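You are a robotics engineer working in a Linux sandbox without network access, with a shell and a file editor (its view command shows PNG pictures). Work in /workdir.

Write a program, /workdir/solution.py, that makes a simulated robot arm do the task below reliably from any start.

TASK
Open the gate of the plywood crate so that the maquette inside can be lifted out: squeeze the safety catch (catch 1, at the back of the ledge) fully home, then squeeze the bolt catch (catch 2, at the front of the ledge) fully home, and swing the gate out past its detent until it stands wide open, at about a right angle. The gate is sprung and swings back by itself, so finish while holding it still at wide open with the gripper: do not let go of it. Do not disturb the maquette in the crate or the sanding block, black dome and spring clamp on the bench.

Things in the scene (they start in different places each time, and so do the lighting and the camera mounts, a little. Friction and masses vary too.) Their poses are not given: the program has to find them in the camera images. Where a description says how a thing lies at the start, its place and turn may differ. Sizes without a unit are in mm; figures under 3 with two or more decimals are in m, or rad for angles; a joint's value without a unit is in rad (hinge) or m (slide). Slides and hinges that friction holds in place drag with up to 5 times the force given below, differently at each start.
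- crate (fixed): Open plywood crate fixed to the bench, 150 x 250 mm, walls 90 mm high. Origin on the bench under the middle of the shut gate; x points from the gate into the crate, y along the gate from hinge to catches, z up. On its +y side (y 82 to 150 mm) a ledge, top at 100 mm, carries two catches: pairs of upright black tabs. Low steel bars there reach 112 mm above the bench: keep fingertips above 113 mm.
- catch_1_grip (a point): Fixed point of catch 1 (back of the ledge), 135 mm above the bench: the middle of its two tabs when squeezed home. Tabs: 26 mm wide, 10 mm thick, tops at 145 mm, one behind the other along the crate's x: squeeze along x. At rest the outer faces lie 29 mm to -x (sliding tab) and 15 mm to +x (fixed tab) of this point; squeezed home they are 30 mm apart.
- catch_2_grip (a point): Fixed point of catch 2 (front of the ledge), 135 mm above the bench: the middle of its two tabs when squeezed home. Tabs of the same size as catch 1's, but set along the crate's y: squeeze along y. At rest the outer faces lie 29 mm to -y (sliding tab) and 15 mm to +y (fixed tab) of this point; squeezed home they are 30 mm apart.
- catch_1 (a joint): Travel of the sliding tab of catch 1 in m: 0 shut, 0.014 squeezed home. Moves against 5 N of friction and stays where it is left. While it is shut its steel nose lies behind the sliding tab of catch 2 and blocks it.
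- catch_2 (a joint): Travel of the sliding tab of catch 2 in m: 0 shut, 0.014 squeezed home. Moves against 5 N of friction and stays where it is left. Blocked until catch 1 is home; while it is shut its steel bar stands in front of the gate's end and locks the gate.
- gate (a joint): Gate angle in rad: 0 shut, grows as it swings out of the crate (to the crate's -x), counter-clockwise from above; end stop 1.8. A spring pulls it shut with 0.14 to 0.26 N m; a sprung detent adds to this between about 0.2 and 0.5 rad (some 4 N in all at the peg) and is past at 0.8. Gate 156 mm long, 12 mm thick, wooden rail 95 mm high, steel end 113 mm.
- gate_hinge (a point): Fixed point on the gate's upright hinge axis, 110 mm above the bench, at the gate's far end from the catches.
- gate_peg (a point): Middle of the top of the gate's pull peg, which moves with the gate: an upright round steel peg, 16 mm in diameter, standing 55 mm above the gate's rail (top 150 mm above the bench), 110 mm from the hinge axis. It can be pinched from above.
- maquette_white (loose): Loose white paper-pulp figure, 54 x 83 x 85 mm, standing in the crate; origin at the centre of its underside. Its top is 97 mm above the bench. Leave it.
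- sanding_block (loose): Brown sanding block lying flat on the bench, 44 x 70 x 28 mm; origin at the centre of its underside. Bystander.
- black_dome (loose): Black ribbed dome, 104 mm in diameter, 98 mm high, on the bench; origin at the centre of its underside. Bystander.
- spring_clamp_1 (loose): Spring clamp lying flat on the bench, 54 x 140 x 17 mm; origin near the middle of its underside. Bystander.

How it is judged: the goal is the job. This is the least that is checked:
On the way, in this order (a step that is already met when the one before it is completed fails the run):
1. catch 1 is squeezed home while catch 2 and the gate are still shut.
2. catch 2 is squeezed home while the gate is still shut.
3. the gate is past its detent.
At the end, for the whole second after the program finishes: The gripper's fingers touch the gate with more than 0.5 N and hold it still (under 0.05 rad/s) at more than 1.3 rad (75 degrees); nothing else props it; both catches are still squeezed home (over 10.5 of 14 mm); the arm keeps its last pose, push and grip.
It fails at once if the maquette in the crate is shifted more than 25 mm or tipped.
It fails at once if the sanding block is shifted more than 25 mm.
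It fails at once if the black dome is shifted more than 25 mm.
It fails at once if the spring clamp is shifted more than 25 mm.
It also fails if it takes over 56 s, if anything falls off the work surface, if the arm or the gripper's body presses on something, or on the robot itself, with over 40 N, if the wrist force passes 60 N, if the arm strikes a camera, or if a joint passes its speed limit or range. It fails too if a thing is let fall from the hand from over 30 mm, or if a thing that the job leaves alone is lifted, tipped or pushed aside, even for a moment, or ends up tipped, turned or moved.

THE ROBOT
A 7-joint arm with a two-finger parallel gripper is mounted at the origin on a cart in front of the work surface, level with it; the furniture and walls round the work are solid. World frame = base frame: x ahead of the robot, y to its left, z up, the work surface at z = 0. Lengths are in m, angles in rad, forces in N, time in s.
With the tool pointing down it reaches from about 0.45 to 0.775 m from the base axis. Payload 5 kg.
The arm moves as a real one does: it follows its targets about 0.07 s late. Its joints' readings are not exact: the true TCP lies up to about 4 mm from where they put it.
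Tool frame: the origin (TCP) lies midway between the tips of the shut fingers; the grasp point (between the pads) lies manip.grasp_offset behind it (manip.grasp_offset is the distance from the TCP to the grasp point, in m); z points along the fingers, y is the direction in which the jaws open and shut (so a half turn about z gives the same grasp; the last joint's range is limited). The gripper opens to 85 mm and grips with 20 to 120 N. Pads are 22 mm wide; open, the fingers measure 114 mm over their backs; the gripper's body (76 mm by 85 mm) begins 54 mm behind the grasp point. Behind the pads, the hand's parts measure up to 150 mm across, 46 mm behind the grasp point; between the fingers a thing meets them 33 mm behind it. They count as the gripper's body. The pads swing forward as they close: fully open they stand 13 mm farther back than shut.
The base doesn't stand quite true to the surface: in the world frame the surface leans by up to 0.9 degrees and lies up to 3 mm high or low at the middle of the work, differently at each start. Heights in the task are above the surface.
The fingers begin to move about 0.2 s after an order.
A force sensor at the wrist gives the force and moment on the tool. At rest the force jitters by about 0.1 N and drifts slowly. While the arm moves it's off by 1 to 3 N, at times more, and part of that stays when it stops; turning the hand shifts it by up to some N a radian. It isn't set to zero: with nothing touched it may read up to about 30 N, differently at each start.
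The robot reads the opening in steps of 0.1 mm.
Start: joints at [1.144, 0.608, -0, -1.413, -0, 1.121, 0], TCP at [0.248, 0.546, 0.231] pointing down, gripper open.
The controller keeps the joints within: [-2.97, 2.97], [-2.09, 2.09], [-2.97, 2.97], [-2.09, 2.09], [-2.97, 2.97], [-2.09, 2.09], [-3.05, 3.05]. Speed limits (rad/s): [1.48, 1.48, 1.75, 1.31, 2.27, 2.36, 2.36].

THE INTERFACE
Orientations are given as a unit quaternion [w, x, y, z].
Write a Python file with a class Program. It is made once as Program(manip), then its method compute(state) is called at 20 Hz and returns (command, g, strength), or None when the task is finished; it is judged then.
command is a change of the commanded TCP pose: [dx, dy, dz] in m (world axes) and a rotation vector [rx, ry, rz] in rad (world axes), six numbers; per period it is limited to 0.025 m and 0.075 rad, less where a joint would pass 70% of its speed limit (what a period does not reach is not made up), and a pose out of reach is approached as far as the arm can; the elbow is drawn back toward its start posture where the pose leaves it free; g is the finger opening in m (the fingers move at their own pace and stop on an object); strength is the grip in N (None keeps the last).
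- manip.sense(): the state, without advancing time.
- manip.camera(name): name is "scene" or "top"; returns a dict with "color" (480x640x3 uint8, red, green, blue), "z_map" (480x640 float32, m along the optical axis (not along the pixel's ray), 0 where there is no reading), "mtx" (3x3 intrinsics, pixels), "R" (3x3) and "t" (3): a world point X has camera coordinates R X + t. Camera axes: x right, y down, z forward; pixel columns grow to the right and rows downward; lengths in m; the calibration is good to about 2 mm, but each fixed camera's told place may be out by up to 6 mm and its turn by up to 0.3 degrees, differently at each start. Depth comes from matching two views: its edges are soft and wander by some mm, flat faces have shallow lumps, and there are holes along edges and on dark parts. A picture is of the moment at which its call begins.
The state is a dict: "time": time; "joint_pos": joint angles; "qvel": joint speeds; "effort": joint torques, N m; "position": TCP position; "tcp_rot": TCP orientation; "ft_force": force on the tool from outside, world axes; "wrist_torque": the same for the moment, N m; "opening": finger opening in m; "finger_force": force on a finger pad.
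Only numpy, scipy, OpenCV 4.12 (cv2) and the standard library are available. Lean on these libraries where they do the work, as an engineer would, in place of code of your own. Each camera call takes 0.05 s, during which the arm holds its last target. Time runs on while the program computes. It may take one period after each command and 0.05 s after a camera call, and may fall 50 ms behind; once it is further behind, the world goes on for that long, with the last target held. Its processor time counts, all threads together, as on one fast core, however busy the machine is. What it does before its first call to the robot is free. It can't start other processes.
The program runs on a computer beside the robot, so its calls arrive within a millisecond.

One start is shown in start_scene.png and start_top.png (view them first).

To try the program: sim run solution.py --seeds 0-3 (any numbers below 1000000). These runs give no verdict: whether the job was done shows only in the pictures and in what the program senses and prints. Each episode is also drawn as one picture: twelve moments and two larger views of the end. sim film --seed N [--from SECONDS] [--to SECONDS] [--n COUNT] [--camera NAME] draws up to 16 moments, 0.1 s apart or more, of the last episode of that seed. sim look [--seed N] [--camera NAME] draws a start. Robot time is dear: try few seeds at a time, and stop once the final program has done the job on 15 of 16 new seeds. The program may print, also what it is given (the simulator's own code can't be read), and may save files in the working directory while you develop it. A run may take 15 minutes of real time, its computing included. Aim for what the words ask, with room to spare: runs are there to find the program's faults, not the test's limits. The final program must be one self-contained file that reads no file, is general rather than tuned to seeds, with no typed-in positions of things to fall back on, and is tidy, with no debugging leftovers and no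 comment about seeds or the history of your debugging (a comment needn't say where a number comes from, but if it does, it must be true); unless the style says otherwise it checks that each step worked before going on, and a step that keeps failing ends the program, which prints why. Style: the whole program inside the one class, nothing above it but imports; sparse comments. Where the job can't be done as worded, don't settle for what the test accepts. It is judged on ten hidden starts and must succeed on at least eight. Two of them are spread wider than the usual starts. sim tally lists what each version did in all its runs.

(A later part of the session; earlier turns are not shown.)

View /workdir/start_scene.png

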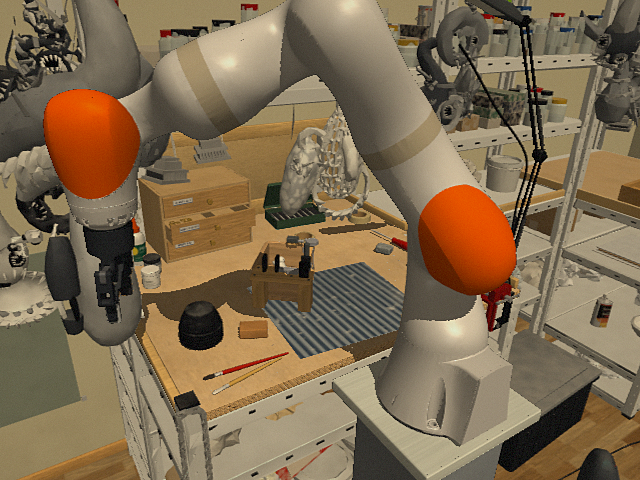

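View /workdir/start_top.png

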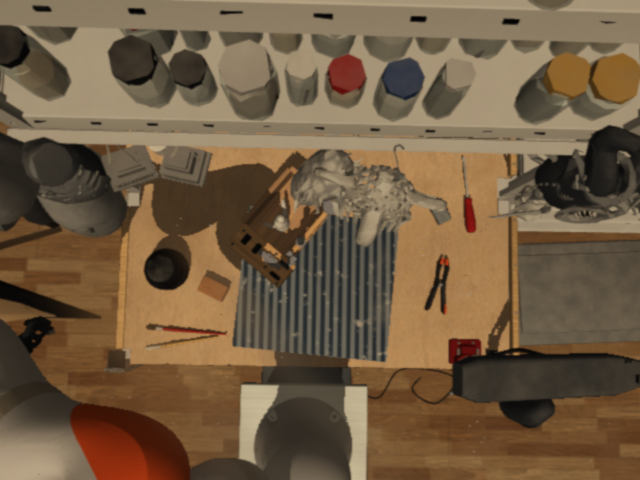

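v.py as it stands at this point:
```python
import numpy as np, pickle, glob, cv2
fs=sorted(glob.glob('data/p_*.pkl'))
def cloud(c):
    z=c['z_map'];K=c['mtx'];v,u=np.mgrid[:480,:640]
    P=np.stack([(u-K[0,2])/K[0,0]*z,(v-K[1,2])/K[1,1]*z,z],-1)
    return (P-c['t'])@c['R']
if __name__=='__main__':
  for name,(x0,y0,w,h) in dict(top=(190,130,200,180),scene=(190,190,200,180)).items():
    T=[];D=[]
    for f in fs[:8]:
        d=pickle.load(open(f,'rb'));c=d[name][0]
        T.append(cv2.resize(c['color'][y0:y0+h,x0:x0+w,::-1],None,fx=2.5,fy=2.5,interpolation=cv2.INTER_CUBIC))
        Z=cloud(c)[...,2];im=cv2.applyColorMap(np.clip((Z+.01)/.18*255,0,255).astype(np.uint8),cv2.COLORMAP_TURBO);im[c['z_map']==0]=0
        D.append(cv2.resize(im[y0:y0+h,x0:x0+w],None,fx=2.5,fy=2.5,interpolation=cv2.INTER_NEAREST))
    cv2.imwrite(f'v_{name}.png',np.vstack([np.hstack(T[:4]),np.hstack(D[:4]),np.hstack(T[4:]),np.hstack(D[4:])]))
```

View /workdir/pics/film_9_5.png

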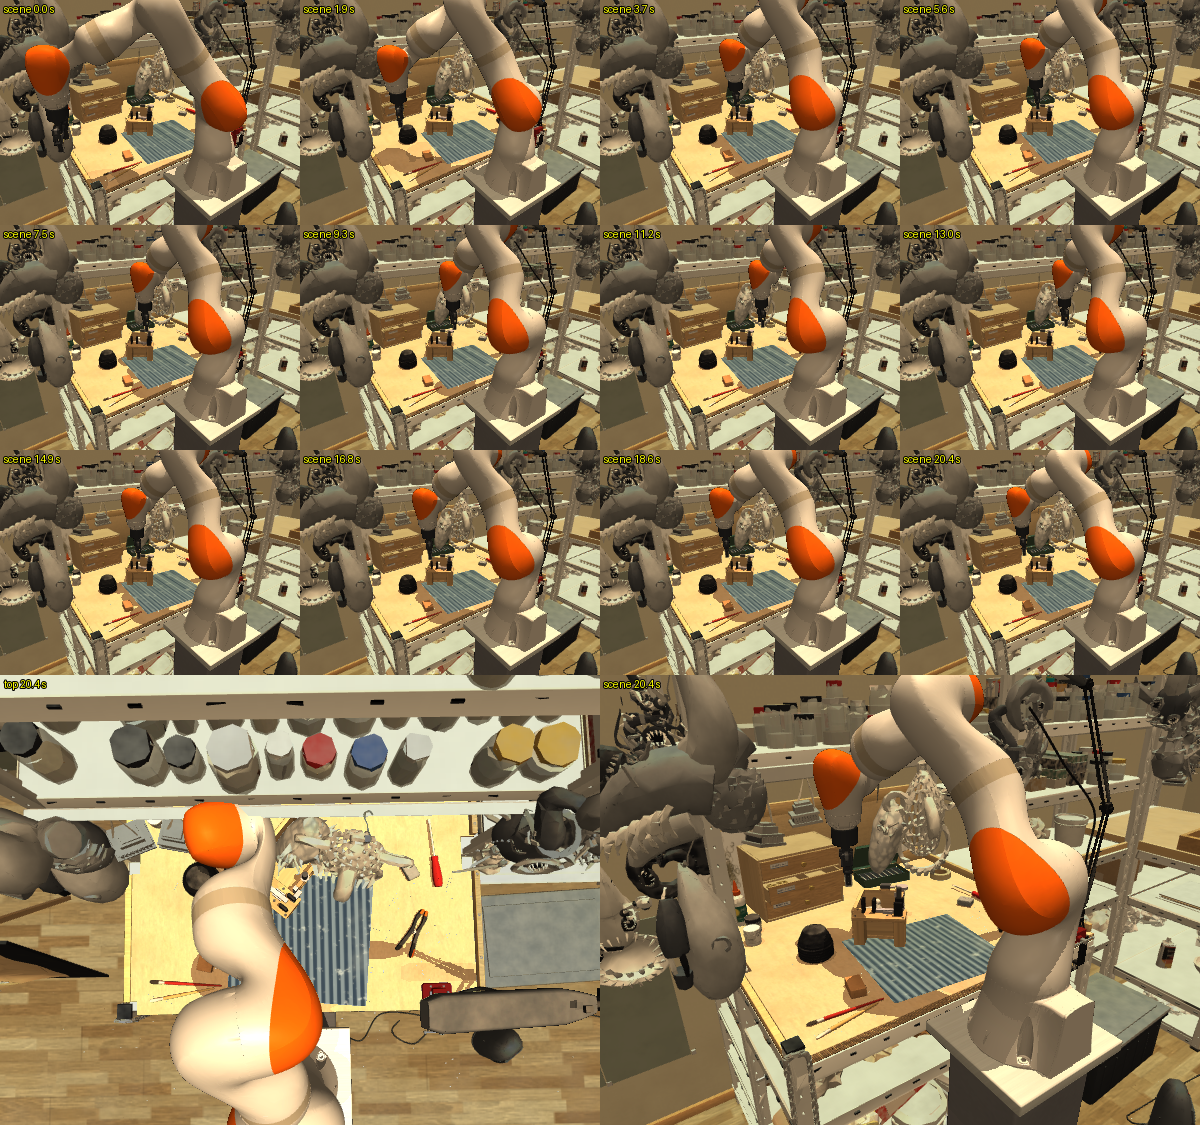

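```bash
cd /workdir; cat > m.py <<'E'
from v import *
from scipy import ndimage as ni
from scipy.optimize import least_squares
def avg(cs):
    z=np.array([c['z_map'] for c in cs]);n=(z>0).sum(0)
    c=dict(cs[0]);c['z_map']=z.sum(0)/np.maximum(n,1);c['color']=np.mean([x['color'] for x in cs],0).astype(np.float32);return c
def rect(c,pose,z,xr=(-.04,.18),yr=(-.12,.17),s=.0005):
    X,Y=np.meshgrid(np.arange(*xr,s),np.arange(*yr,s)[::-1])
    ca,sa=np.cos(pose[2]),np.sin(pose[2])
    W=np.stack([pose[0]+ca*X-sa*Y,pose[1]+sa*X+ca*Y,X*0+z],-1)@c['R'].T+c['t'];U=W@c['mtx'].T
    return cv2.remap(c['color'],(U[...,0]/U[...,2]).astype('f'),(U[...,1]/U[...,2]).astype('f'),cv2.INTER_CUBIC)
if __name__=='__main__':
  T=[]
  for f in fs[:8]:
    d=pickle.load(open(f,'rb'));c=avg(d['top']);P=cloud(c)
    roi=(c['z_map']>0)&(P[...,0]>.35)&(P[...,0]<.7)&(abs(P[...,1])<.28)
    z0=np.median(P[roi&(abs(P[...,2])<.02)][:,2])
    g=c['color'].max(-1);m=roi&(P[...,2]-z0>.108)&(P[...,2]<.17)&(g<60)
    m=ni.binary_closing(m);L,n=ni.label(m);out=[]
    for i in range(1,n+1):
        v,u=np.nonzero(L==i)
        if len(v)>15:
            r=np.linalg.inv(c['mtx'])@[u.mean(),v.mean(),1]@c['R'];o=-c['t']@c['R'];out.append((o+r*(z0+.135-o[2])/r[2])[:2])
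    out=np.array(out);print(f,round(z0,4),out.round(4).tolist())
    if len(out)<4:continue
    o=out[np.argsort(-out[:,1])];a=o[0]-o[1];a/=np.linalg.norm(a);g1=o[0]-.01*a
    rest=o[2:];rest=rest[np.argsort(rest[:,0])][:2]
    b=rest[0]-rest[1];b/=np.linalg.norm(b);g2=rest[0]-.01*b
    yaw=(np.arctan2(a[1],a[0])+np.arctan2(b[1],b[0])-np.pi/2)/2
    Rm=np.array([[np.cos(yaw),-np.sin(yaw)],[np.sin(yaw),np.cos(yaw)]]);print('  ',np.degrees(yaw),(g1-g2)@Rm)
    org=g2-Rm@[.012,.125];print('  ',org)
    for z in (.145,):
        im=np.clip(rect(c,(*org,yaw),z0+z),0,255).astype(np.uint8)[...,::-1].copy()
        im[20::40]//=2;im[:,::40]//=2;T.append(im)
  while len(T)<8:T.append(T[0]*0)
  cv2.imwrite('a.png',np.vstack([np.hstack(T[:4]),np.hstack(T[4:8])]))
E
python3 m.py
```

View /workdir/a.png

```text
data/p_1799217984.071.pkl -0.0016 [[0.5125, 0.0082], [0.4826, 0.1287], [0.4691, 0.099], [0.4526, 0.0263], [0.422, 0.0404]]
   65.31937201647787 [ 0.09547821 -0.00825951]
   [ 0.53967529 -0.02684972]
data/p_1799217984.815.pkl 0.0076 [[0.6, 0.0769], [0.5758, 0.0559], [0.5287, -0.0021], [0.5071, 0.0231]]
   40.80537305600484 [ 0.09553431 -0.00997985]
   [ 0.58620079 -0.08695702]
data/p_1799217985.082.pkl 0.0005 [[0.5228, 0.1296], [0.5073, 0.1005], [0.4828, 0.0307], [0.4539, 0.0465]]
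   61.691117717339345 [ 0.09591762 -0.0112725 ]
   [ 0.56703474 -0.02817188]
data/p_1799217985.647.pkl 0.0028 [[0.5988, 0.0705], [0.5786, 0.0469], [0.5384, -0.0173], [0.5131, 0.0046]]
   49.24156967382194 [ 0.09587259 -0.01194774]
   [ 0.60750223 -0.09265635]
data/p_1799218000.185.pkl 0.001 [[0.5611, 0.0857], [0.5412, 0.0616], [0.5045, -0.0042], [0.479, 0.0174]]
   50.10738615392234 [ 0.09516474 -0.00929612]
   [ 0.57481774 -0.07839472]
data/p_1799218000.888.pkl -0.0006 [[0.4951, 0.1998], [0.4758, 0.1739], [0.4447, 0.1066], [0.417, 0.1251]]
   54.77418104609197 [ 0.09581078 -0.01043826]
   [0.5205345  0.03764209]
data/p_1799218001.857.pkl 0.0059 [[0.5999, 0.0651], [0.5727, 0.0456], [0.5274, -0.0147], [0.5056, 0.0104]]
   38.23649732314667 [ 0.09746914 -0.00491591]
   [ 0.58010961 -0.1027666 ]
data/p_1799218003.237.pkl 0.0042 [[0.5459, 0.0083], [0.5355, -0.0915], [0.4935, -0.0449], [0.4745, -0.0176]]
   30.977543124898308 [0.06049477 0.03036001]
   [ 0.55426982 -0.16565583]
```

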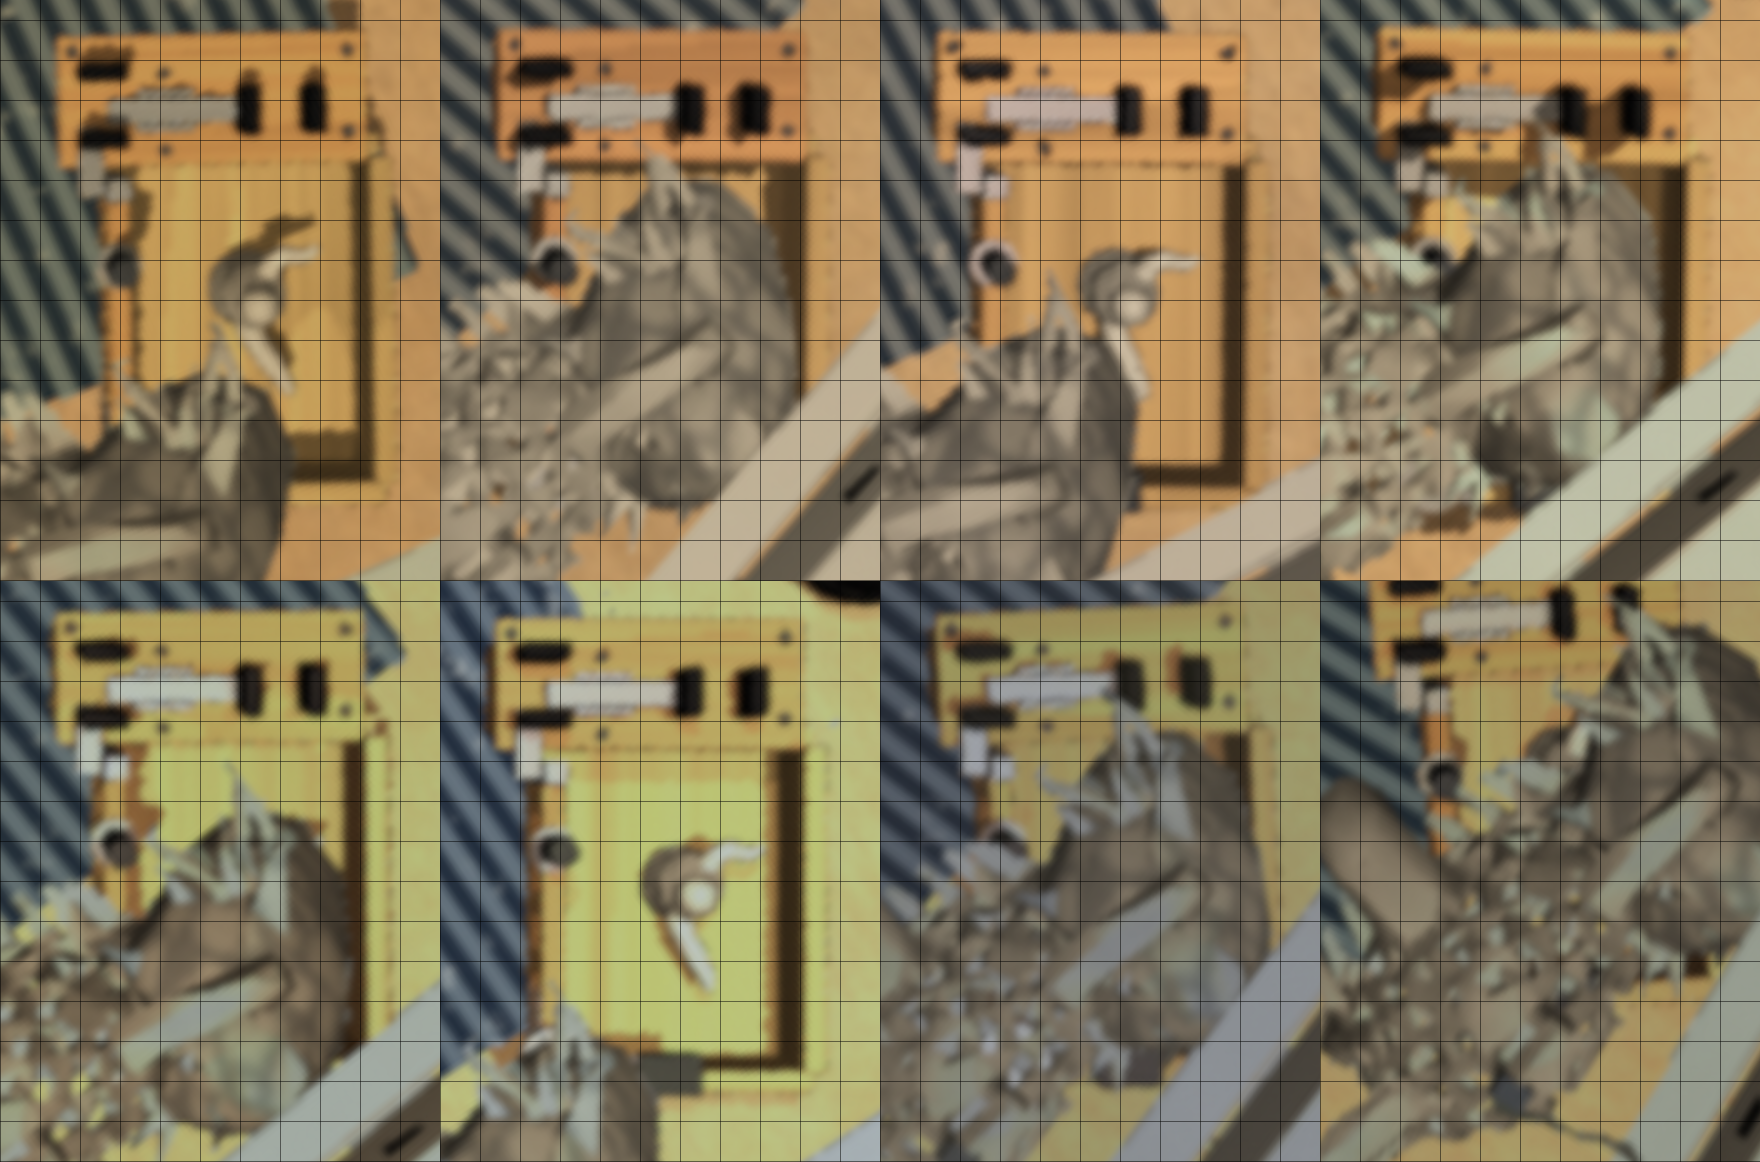

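```bash
cd /workdir; cat > m2.py <<'E'
from m import *
def Rz(a):return np.array([[np.cos(a),-np.sin(a),0],[np.sin(a),np.cos(a),0],[0,0,1]])
init={0:(.5397,-.0268,66.5),1:(.5862,-.087,40.8),2:(.567,-.0282,61),3:(.6075,-.0927,48.2),4:(.5748,-.0784,50.8),5:(.5205,.0376,54.6),6:(.5801,-.1028,41)}
A={'top':[],'scene':[]}
for k,(x,y,a) in init.items():
    d=pickle.load(open(fs[k],'rb'));R=Rz(np.radians(a));o=np.array([x,y,0])+R@[.018,.005,0]
    for n in A:
        c=avg(d[n]);P=(cloud(c)[c['z_map']>0]-o)@R
        P=P[(abs(P[:,0]-.05)<.15)&(abs(P[:,1]-.03)<.17)&(P[:,2]<.17)]
        P[:,2]-=np.median(P[abs(P[:,2])<.015,2]);A[n].append(P)
rows=[]
for n in A:
    P=np.concatenate(A[n]);out=[]
    for lo,hi in ((.02,.05),(.05,.085),(.085,.107),(.122,.16)):
        Q=P[(P[:,2]>lo)&(P[:,2]<hi)];im=np.full((680,500,3),255,np.uint8)
        for k in range(0,680,40):im[k]=200;im[:,min(k,499)]=200
        im[400]=(0,0,255);im[:,120]=(0,0,255)
        im[np.clip(400-Q[:,1]*2000,0,679).astype(int),np.clip(120+Q[:,0]*2000,0,499).astype(int)]=0;out.append(im)
    rows.append(np.hstack(out))
cv2.imwrite('a.png',np.vstack(rows))
E
python3 m2.py
```

View /workdir/a.png

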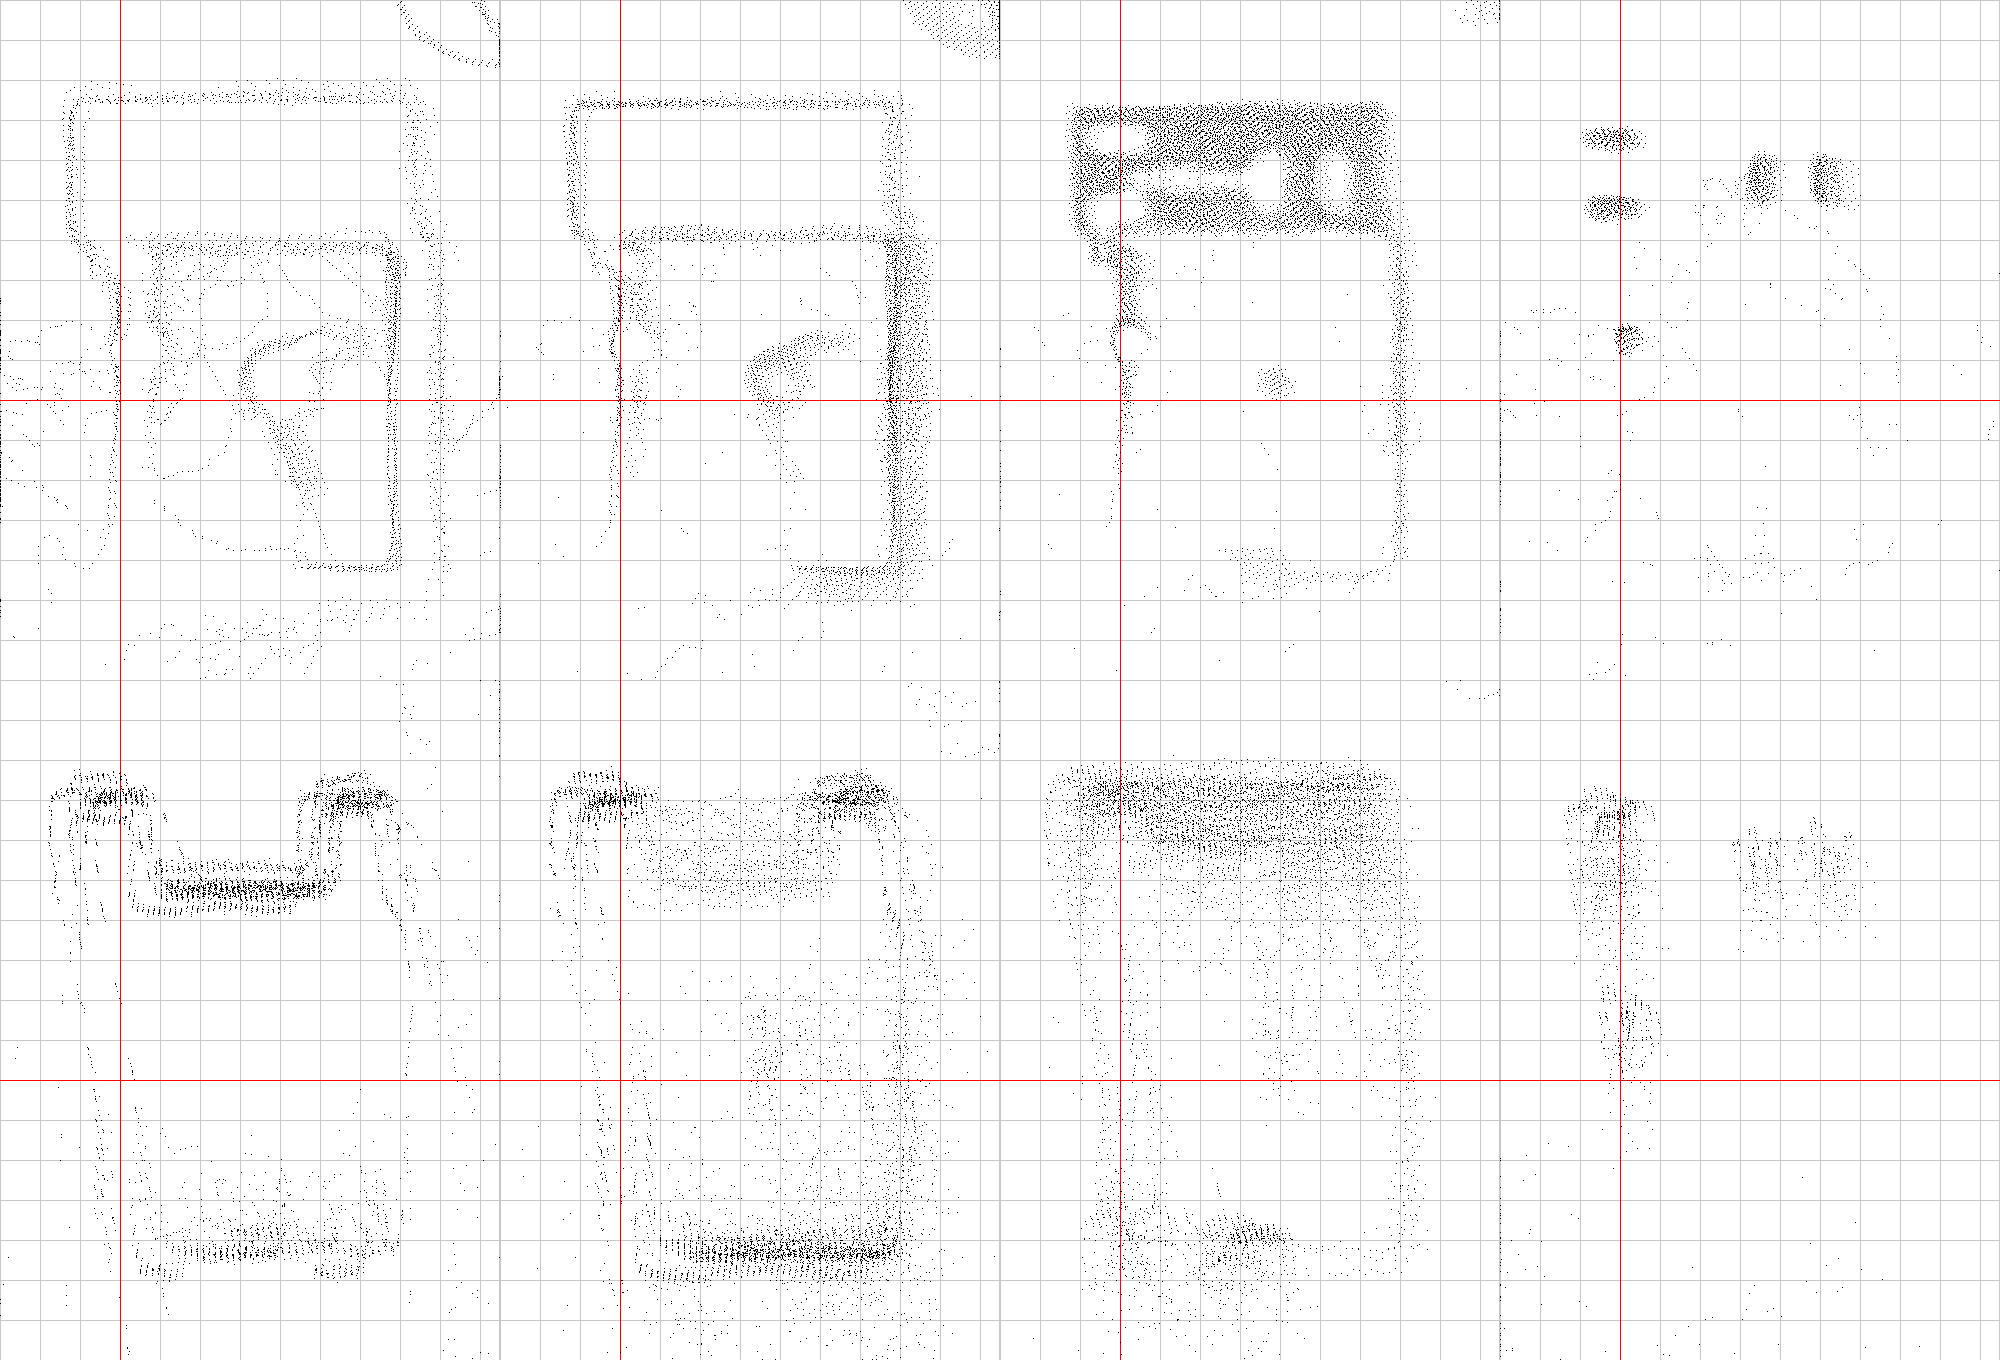

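```bash
cd /workdir; cat > m3.py <<'E'
from m import *
from scipy.spatial.transform import Rotation as Ro
import sys
init={0:(.5397,-.0268,66.5),1:(.5862,-.087,40.8),2:(.567,-.0282,61),3:(.6075,-.0927,48.2),4:(.5748,-.0784,50.8),5:(.5205,.0376,54.6),6:(.5801,-.1028,41),7:(.584,-.147,36)}
par=dict(lx0=-28,lx1=128,ly0=82,ly1=150,legy=146,legx0=-24,legx1=124,legw=28,legb=110,nw=94,nx0=8,bx0=134,bx1=146,fy=-85,g1x=90,g1y=110,g2x=-7,g2y=120,py=32,gx=0,floor=6,sig=15,hx=0,hy=-78)
def boxes(p):
    g=type('o',(),p)
    return np.array([[g.lx0,g.lx1,g.ly0,g.ly1,90,100],[g.legx0,g.legx0+g.legw,g.legb,g.legy,0,90],[g.legx1-g.legw,g.legx1,g.legb,g.legy,0,90],
    [g.nx0,g.bx1,82,g.nw,0,90],[g.bx0,g.bx1,g.fy-12,g.nw,0,90],[g.nx0,g.bx1,g.fy-12,g.fy,0,90],[g.nx0,g.bx1,g.fy,82,0,g.floor],[g.gx-6,g.gx+6,-78,78,10,95],
    [-7,7,g.py-7,g.py+7,95,150],[g.g1x-29,g.g1x-19,g.g1y-13,g.g1y+13,100,145],[g.g1x+5,g.g1x+15,g.g1y-13,g.g1y+13,100,145],
    [g.g2x-13,g.g2x+13,g.g2y-29,g.g2y-19,100,145],[g.g2x-13,g.g2x+13,g.g2y+5,g.g2y+15,100,145],[-4,g.g1x-29,g.g1y-7,g.g1y+7,100,112],[-19,6,66,91,100,112],
    [g.hx-14,g.hx+14,g.hy-14,g.hy+14,102,112]],'f').reshape(-1,3,2)/1000
class View:
    def __init__(s,c,pose):
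        P=cloud(c);ok=c['z_map']>0;s.c=c
        R=Ro.from_euler('z',pose[2]).as_matrix();Q=(P-[*pose[:2],0])@R
        m=ok&(np.hypot(Q[...,0]-.05,Q[...,1]-.03)<.28)&(abs(P[...,2])<.02);B=P[m][::4]
        s.pl=least_squares(lambda a:B[:,:2]@a[:2]+a[2]-B[:,2],np.zeros(3),loss='cauchy',f_scale=.002).x
        n=np.r_[-s.pl[:2],1];s.L=Ro.align_vectors([n],[[0,0,1]])[0]
        C=np.array([[x,y,z] for x in(-.05,.17) for y in (-.12,.17) for z in (0,.16)])@R.T+[*pose[:2],0];U=(C@c['R'].T+c['t'])@c['mtx'].T;U=(U[:,:2]/U[:,2:]).astype(int)
        s.sl=np.s_[U[:,1].min():U[:,1].max(),U[:,0].min():U[:,0].max()];v,u=np.mgrid[s.sl]
        s.ray=np.stack([u,v,u*0+1],-1)@np.linalg.inv(c['mtx']).T@c['R'];s.o=-c['t']@c['R'];s.z=c['z_map'][s.sl]
        s.m=ok[s.sl]&~ni.binary_dilation((ok&(P[...,2]>.175))[s.sl],iterations=4)
    def render(s,pose,B,sig):
        R=(s.L*Ro.from_euler('z',pose[2])).as_matrix();o=((s.o-[*pose[:2],s.pl@[*pose[:2],1]])@R).astype('f');inv=(1/(s.ray@R)).astype('f').transpose(2,0,1).copy()
        z=-o[2]*inv[2]
        for b in B:
            t=(b-o[:,None])[...,None,None]*inv[:,None];a=t.min(1).max(0);e=t.max(1).min(0);z=np.where((a<e)&(a<z),a,z)
        return cv2.GaussianBlur(z,(0,0),sig)
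    def res(s,pose,B,sig):return (s.render(pose,B,sig)-s.z)[s.m]
def gn(f,x,h,n):
    x=np.array(x,float)
    for i in range(n):
        r=f(x);J=np.array([(f(x+d)-f(x-d))/2 for d in np.diag(h)]).T;w=1/np.sqrt(1+(r/.008)**2)
        x+=h*np.linalg.lstsq(J*w[:,None],-r*w,rcond=1e-4)[0]
    return x
if __name__=='__main__':
  V=[];X=[]
  for k,(x,y,a) in init.items():
    d=pickle.load(open(fs[k],'rb'));a=np.radians(a);o=np.array([x,y,0])+Ro.from_euler('z',a).apply([.02,.005,0])
    for n in ('top','scene'):X.append([*o[:2],a]);V.append(View(avg(d[n]),X[-1]))
  keys=[k for k in par if k not in('ly0','ly1','gx')]
  for it in range(4):
    X=[gn(lambda x:v.res(x,boxes(par),par['sig']/10),x,np.array([.001,.001,.01]),8 if it==0 else 3) for v,x in zip(V,X)]
    p=gn(lambda p:np.concatenate([v.res(x,boxes({**par,**dict(zip(keys,p))}),p[keys.index('sig')]/10) for v,x in zip(V,X)]),[par[k] for k in keys],np.ones(len(keys)),2)
    par.update(zip(keys,p));print({k:round(float(v),1) for k,v in par.items()})
  for i in range(0,16,2):print((X[i]*[1e3,1e3,57.3]).round(1),((X[i+1]-X[i])*[1e3,1e3,57.3]).round(1),(V[i].pl[:2]*57.3).round(2),(V[i+1].pl[:2]*57.3).round(2),[round(1e3*V[j].pl@[*X[j][:2],1],1) for j in (i,i+1)])
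  T=[]
  for i in (0,1,10,11,14,15):
    r=np.clip((V[i].render(X[i],boxes(par),par['sig']/10)-V[i].z)*V[i].m/.03*127+127,0,255).astype(np.uint8);T.append(cv2.resize(r,(500,500),interpolation=0))
  cv2.imwrite('a.png',np.vstack([np.hstack(T[::2]),np.hstack(T[1::2])]))
  T=[]
  for z in (.1,.145,.15):
    im=np.median([rect(V[i].c,X[i]+[*(-V[i].pl[:2]*z),0],z+V[i].pl@[*X[i][:2],1],(-.04,.16),(-.11,.17),.00025) for i in (0,4,8,10)],0)
    im=np.clip(im,0,255).astype(np.uint8)[...,::-1].copy();im[::40]//=2;im[:,::40]//=2;im[680]=255;im[:,160]=255;T.append(im)
  cv2.imwrite('b.png',np.hstack(T[:2]))
E
time python3 m3.py
```

View /workdir/a.png

View /workdir/b.png

```text
{'lx0': -28.5, 'lx1': 130.0, 'ly0': 82.0, 'ly1': 150.0, 'legy': 142.2, 'legx0': -25.7, 'legx1': 127.9, 'legw': 31.8, 'legb': 107.0, 'nw': 94.6, 'nx0': 6.6, 'bx0': 134.3, 'bx1': 145.4, 'fy': -85.4, 'g1x': 90.2, 'g1y': 110.3, 'g2x': -7.2, 'g2y': 120.4, 'py': 31.3, 'gx': 0.0, 'floor': 11.7, 'sig': 12.9, 'hx': -0.2, 'hy': -77.8}
{'lx0': -28.7, 'lx1': 130.5, 'ly0': 82.0, 'ly1': 150.0, 'legy': 141.9, 'legx0': -26.1, 'legx1': 129.0, 'legw': 32.8, 'legb': 106.4, 'nw': 94.6, 'nx0': 6.4, 'bx0': 134.3, 'bx1': 145.1, 'fy': -85.7, 'g1x': 90.2, 'g1y': 110.4, 'g2x': -7.3, 'g2y': 120.5, 'py': 31.2, 'gx': 0.0, 'floor': 11.9, 'sig': 12.0, 'hx': -0.4, 'hy': -77.7}
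{'lx0': -28.9, 'lx1': 130.6, 'ly0': 82.0, 'ly1': 150.0, 'legy': 141.5, 'legx0': -26.1, 'legx1': 129.4, 'legw': 33.3, 'legb': 105.7, 'nw': 94.5, 'nx0': 6.3, 'bx0': 134.2, 'bx1': 144.9, 'fy': -85.8, 'g1x': 90.3, 'g1y': 110.6, 'g2x': -7.3, 'g2y': 120.6, 'py': 31.0, 'gx': 0.0, 'floor': 12.0, 'sig': 11.5, 'hx': -0.6, 'hy': -77.4}
{'lx0': -29.0, 'lx1': 130.6, 'ly0': 82.0, 'ly1': 150.0, 'legy': 141.3, 'legx0': -26.2, 'legx1': 129.6, 'legw': 33.5, 'legb': 105.2, 'nw': 94.5, 'nx0': 6.1, 'bx0': 134.1, 'bx1': 144.8, 'fy': -85.9, 'g1x': 90.3, 'g1y': 110.6, 'g2x': -7.5, 'g2y': 120.8, 'py': 30.8, 'gx': 0.0, 'floor': 12.0, 'sig': 11.3, 'hx': -0.9, 'hy': -77.1}
[543.2  -4.6  66.6] [ 6.2 -7.3 -0.1] [-0.98 -0.2 ] [-0.84 -0.22] [np.float64(-2.8), np.float64(-3.2)]
[598.1 -68.7  40.6] [-7.8 -5.3  0.7] [-0.35  0.36] [-0.53  0.82] [np.float64(6.3), np.float64(-1.3)]
[573.5  -8.6  61.4] [-1.5  5.9 -1.3] [ 0.8  -0.32] [ 0.76 -0.22] [np.float64(2.3), np.float64(3.6)]
[616.  -73.3  48. ] [-8.   4.   0.1] [-0.12  0.71] [-0.29  1.02] [np.float64(1.6), np.float64(-5.4)]
[584.2 -58.6  50.2] [ 2.8  1.6 -0.1] [-0.18  0.53] [-0.33  0.46] [np.float64(-0.2), np.float64(1.7)]
[526.7  56.7  55.5] [ 3.5 -0.9 -0.5] [-0.9 -0.4] [-0.93 -0.21] [np.float64(-2.3), np.float64(3.0)]
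[595.9 -82.3  40.3] [3. 6. 1.] [-0.84 -0.11] [-0.75  0.2 ] [np.float64(4.4), np.float64(8.3)]
[ 571.1 -121.6   38.4] [ 3.3 -0.9  2.3] [0.3  0.82] [-0.1   0.85] [np.float64(2.3), np.float64(-3.4)]

real	0m25.981s
user	0m25.792s
sys	0m4.207s
```

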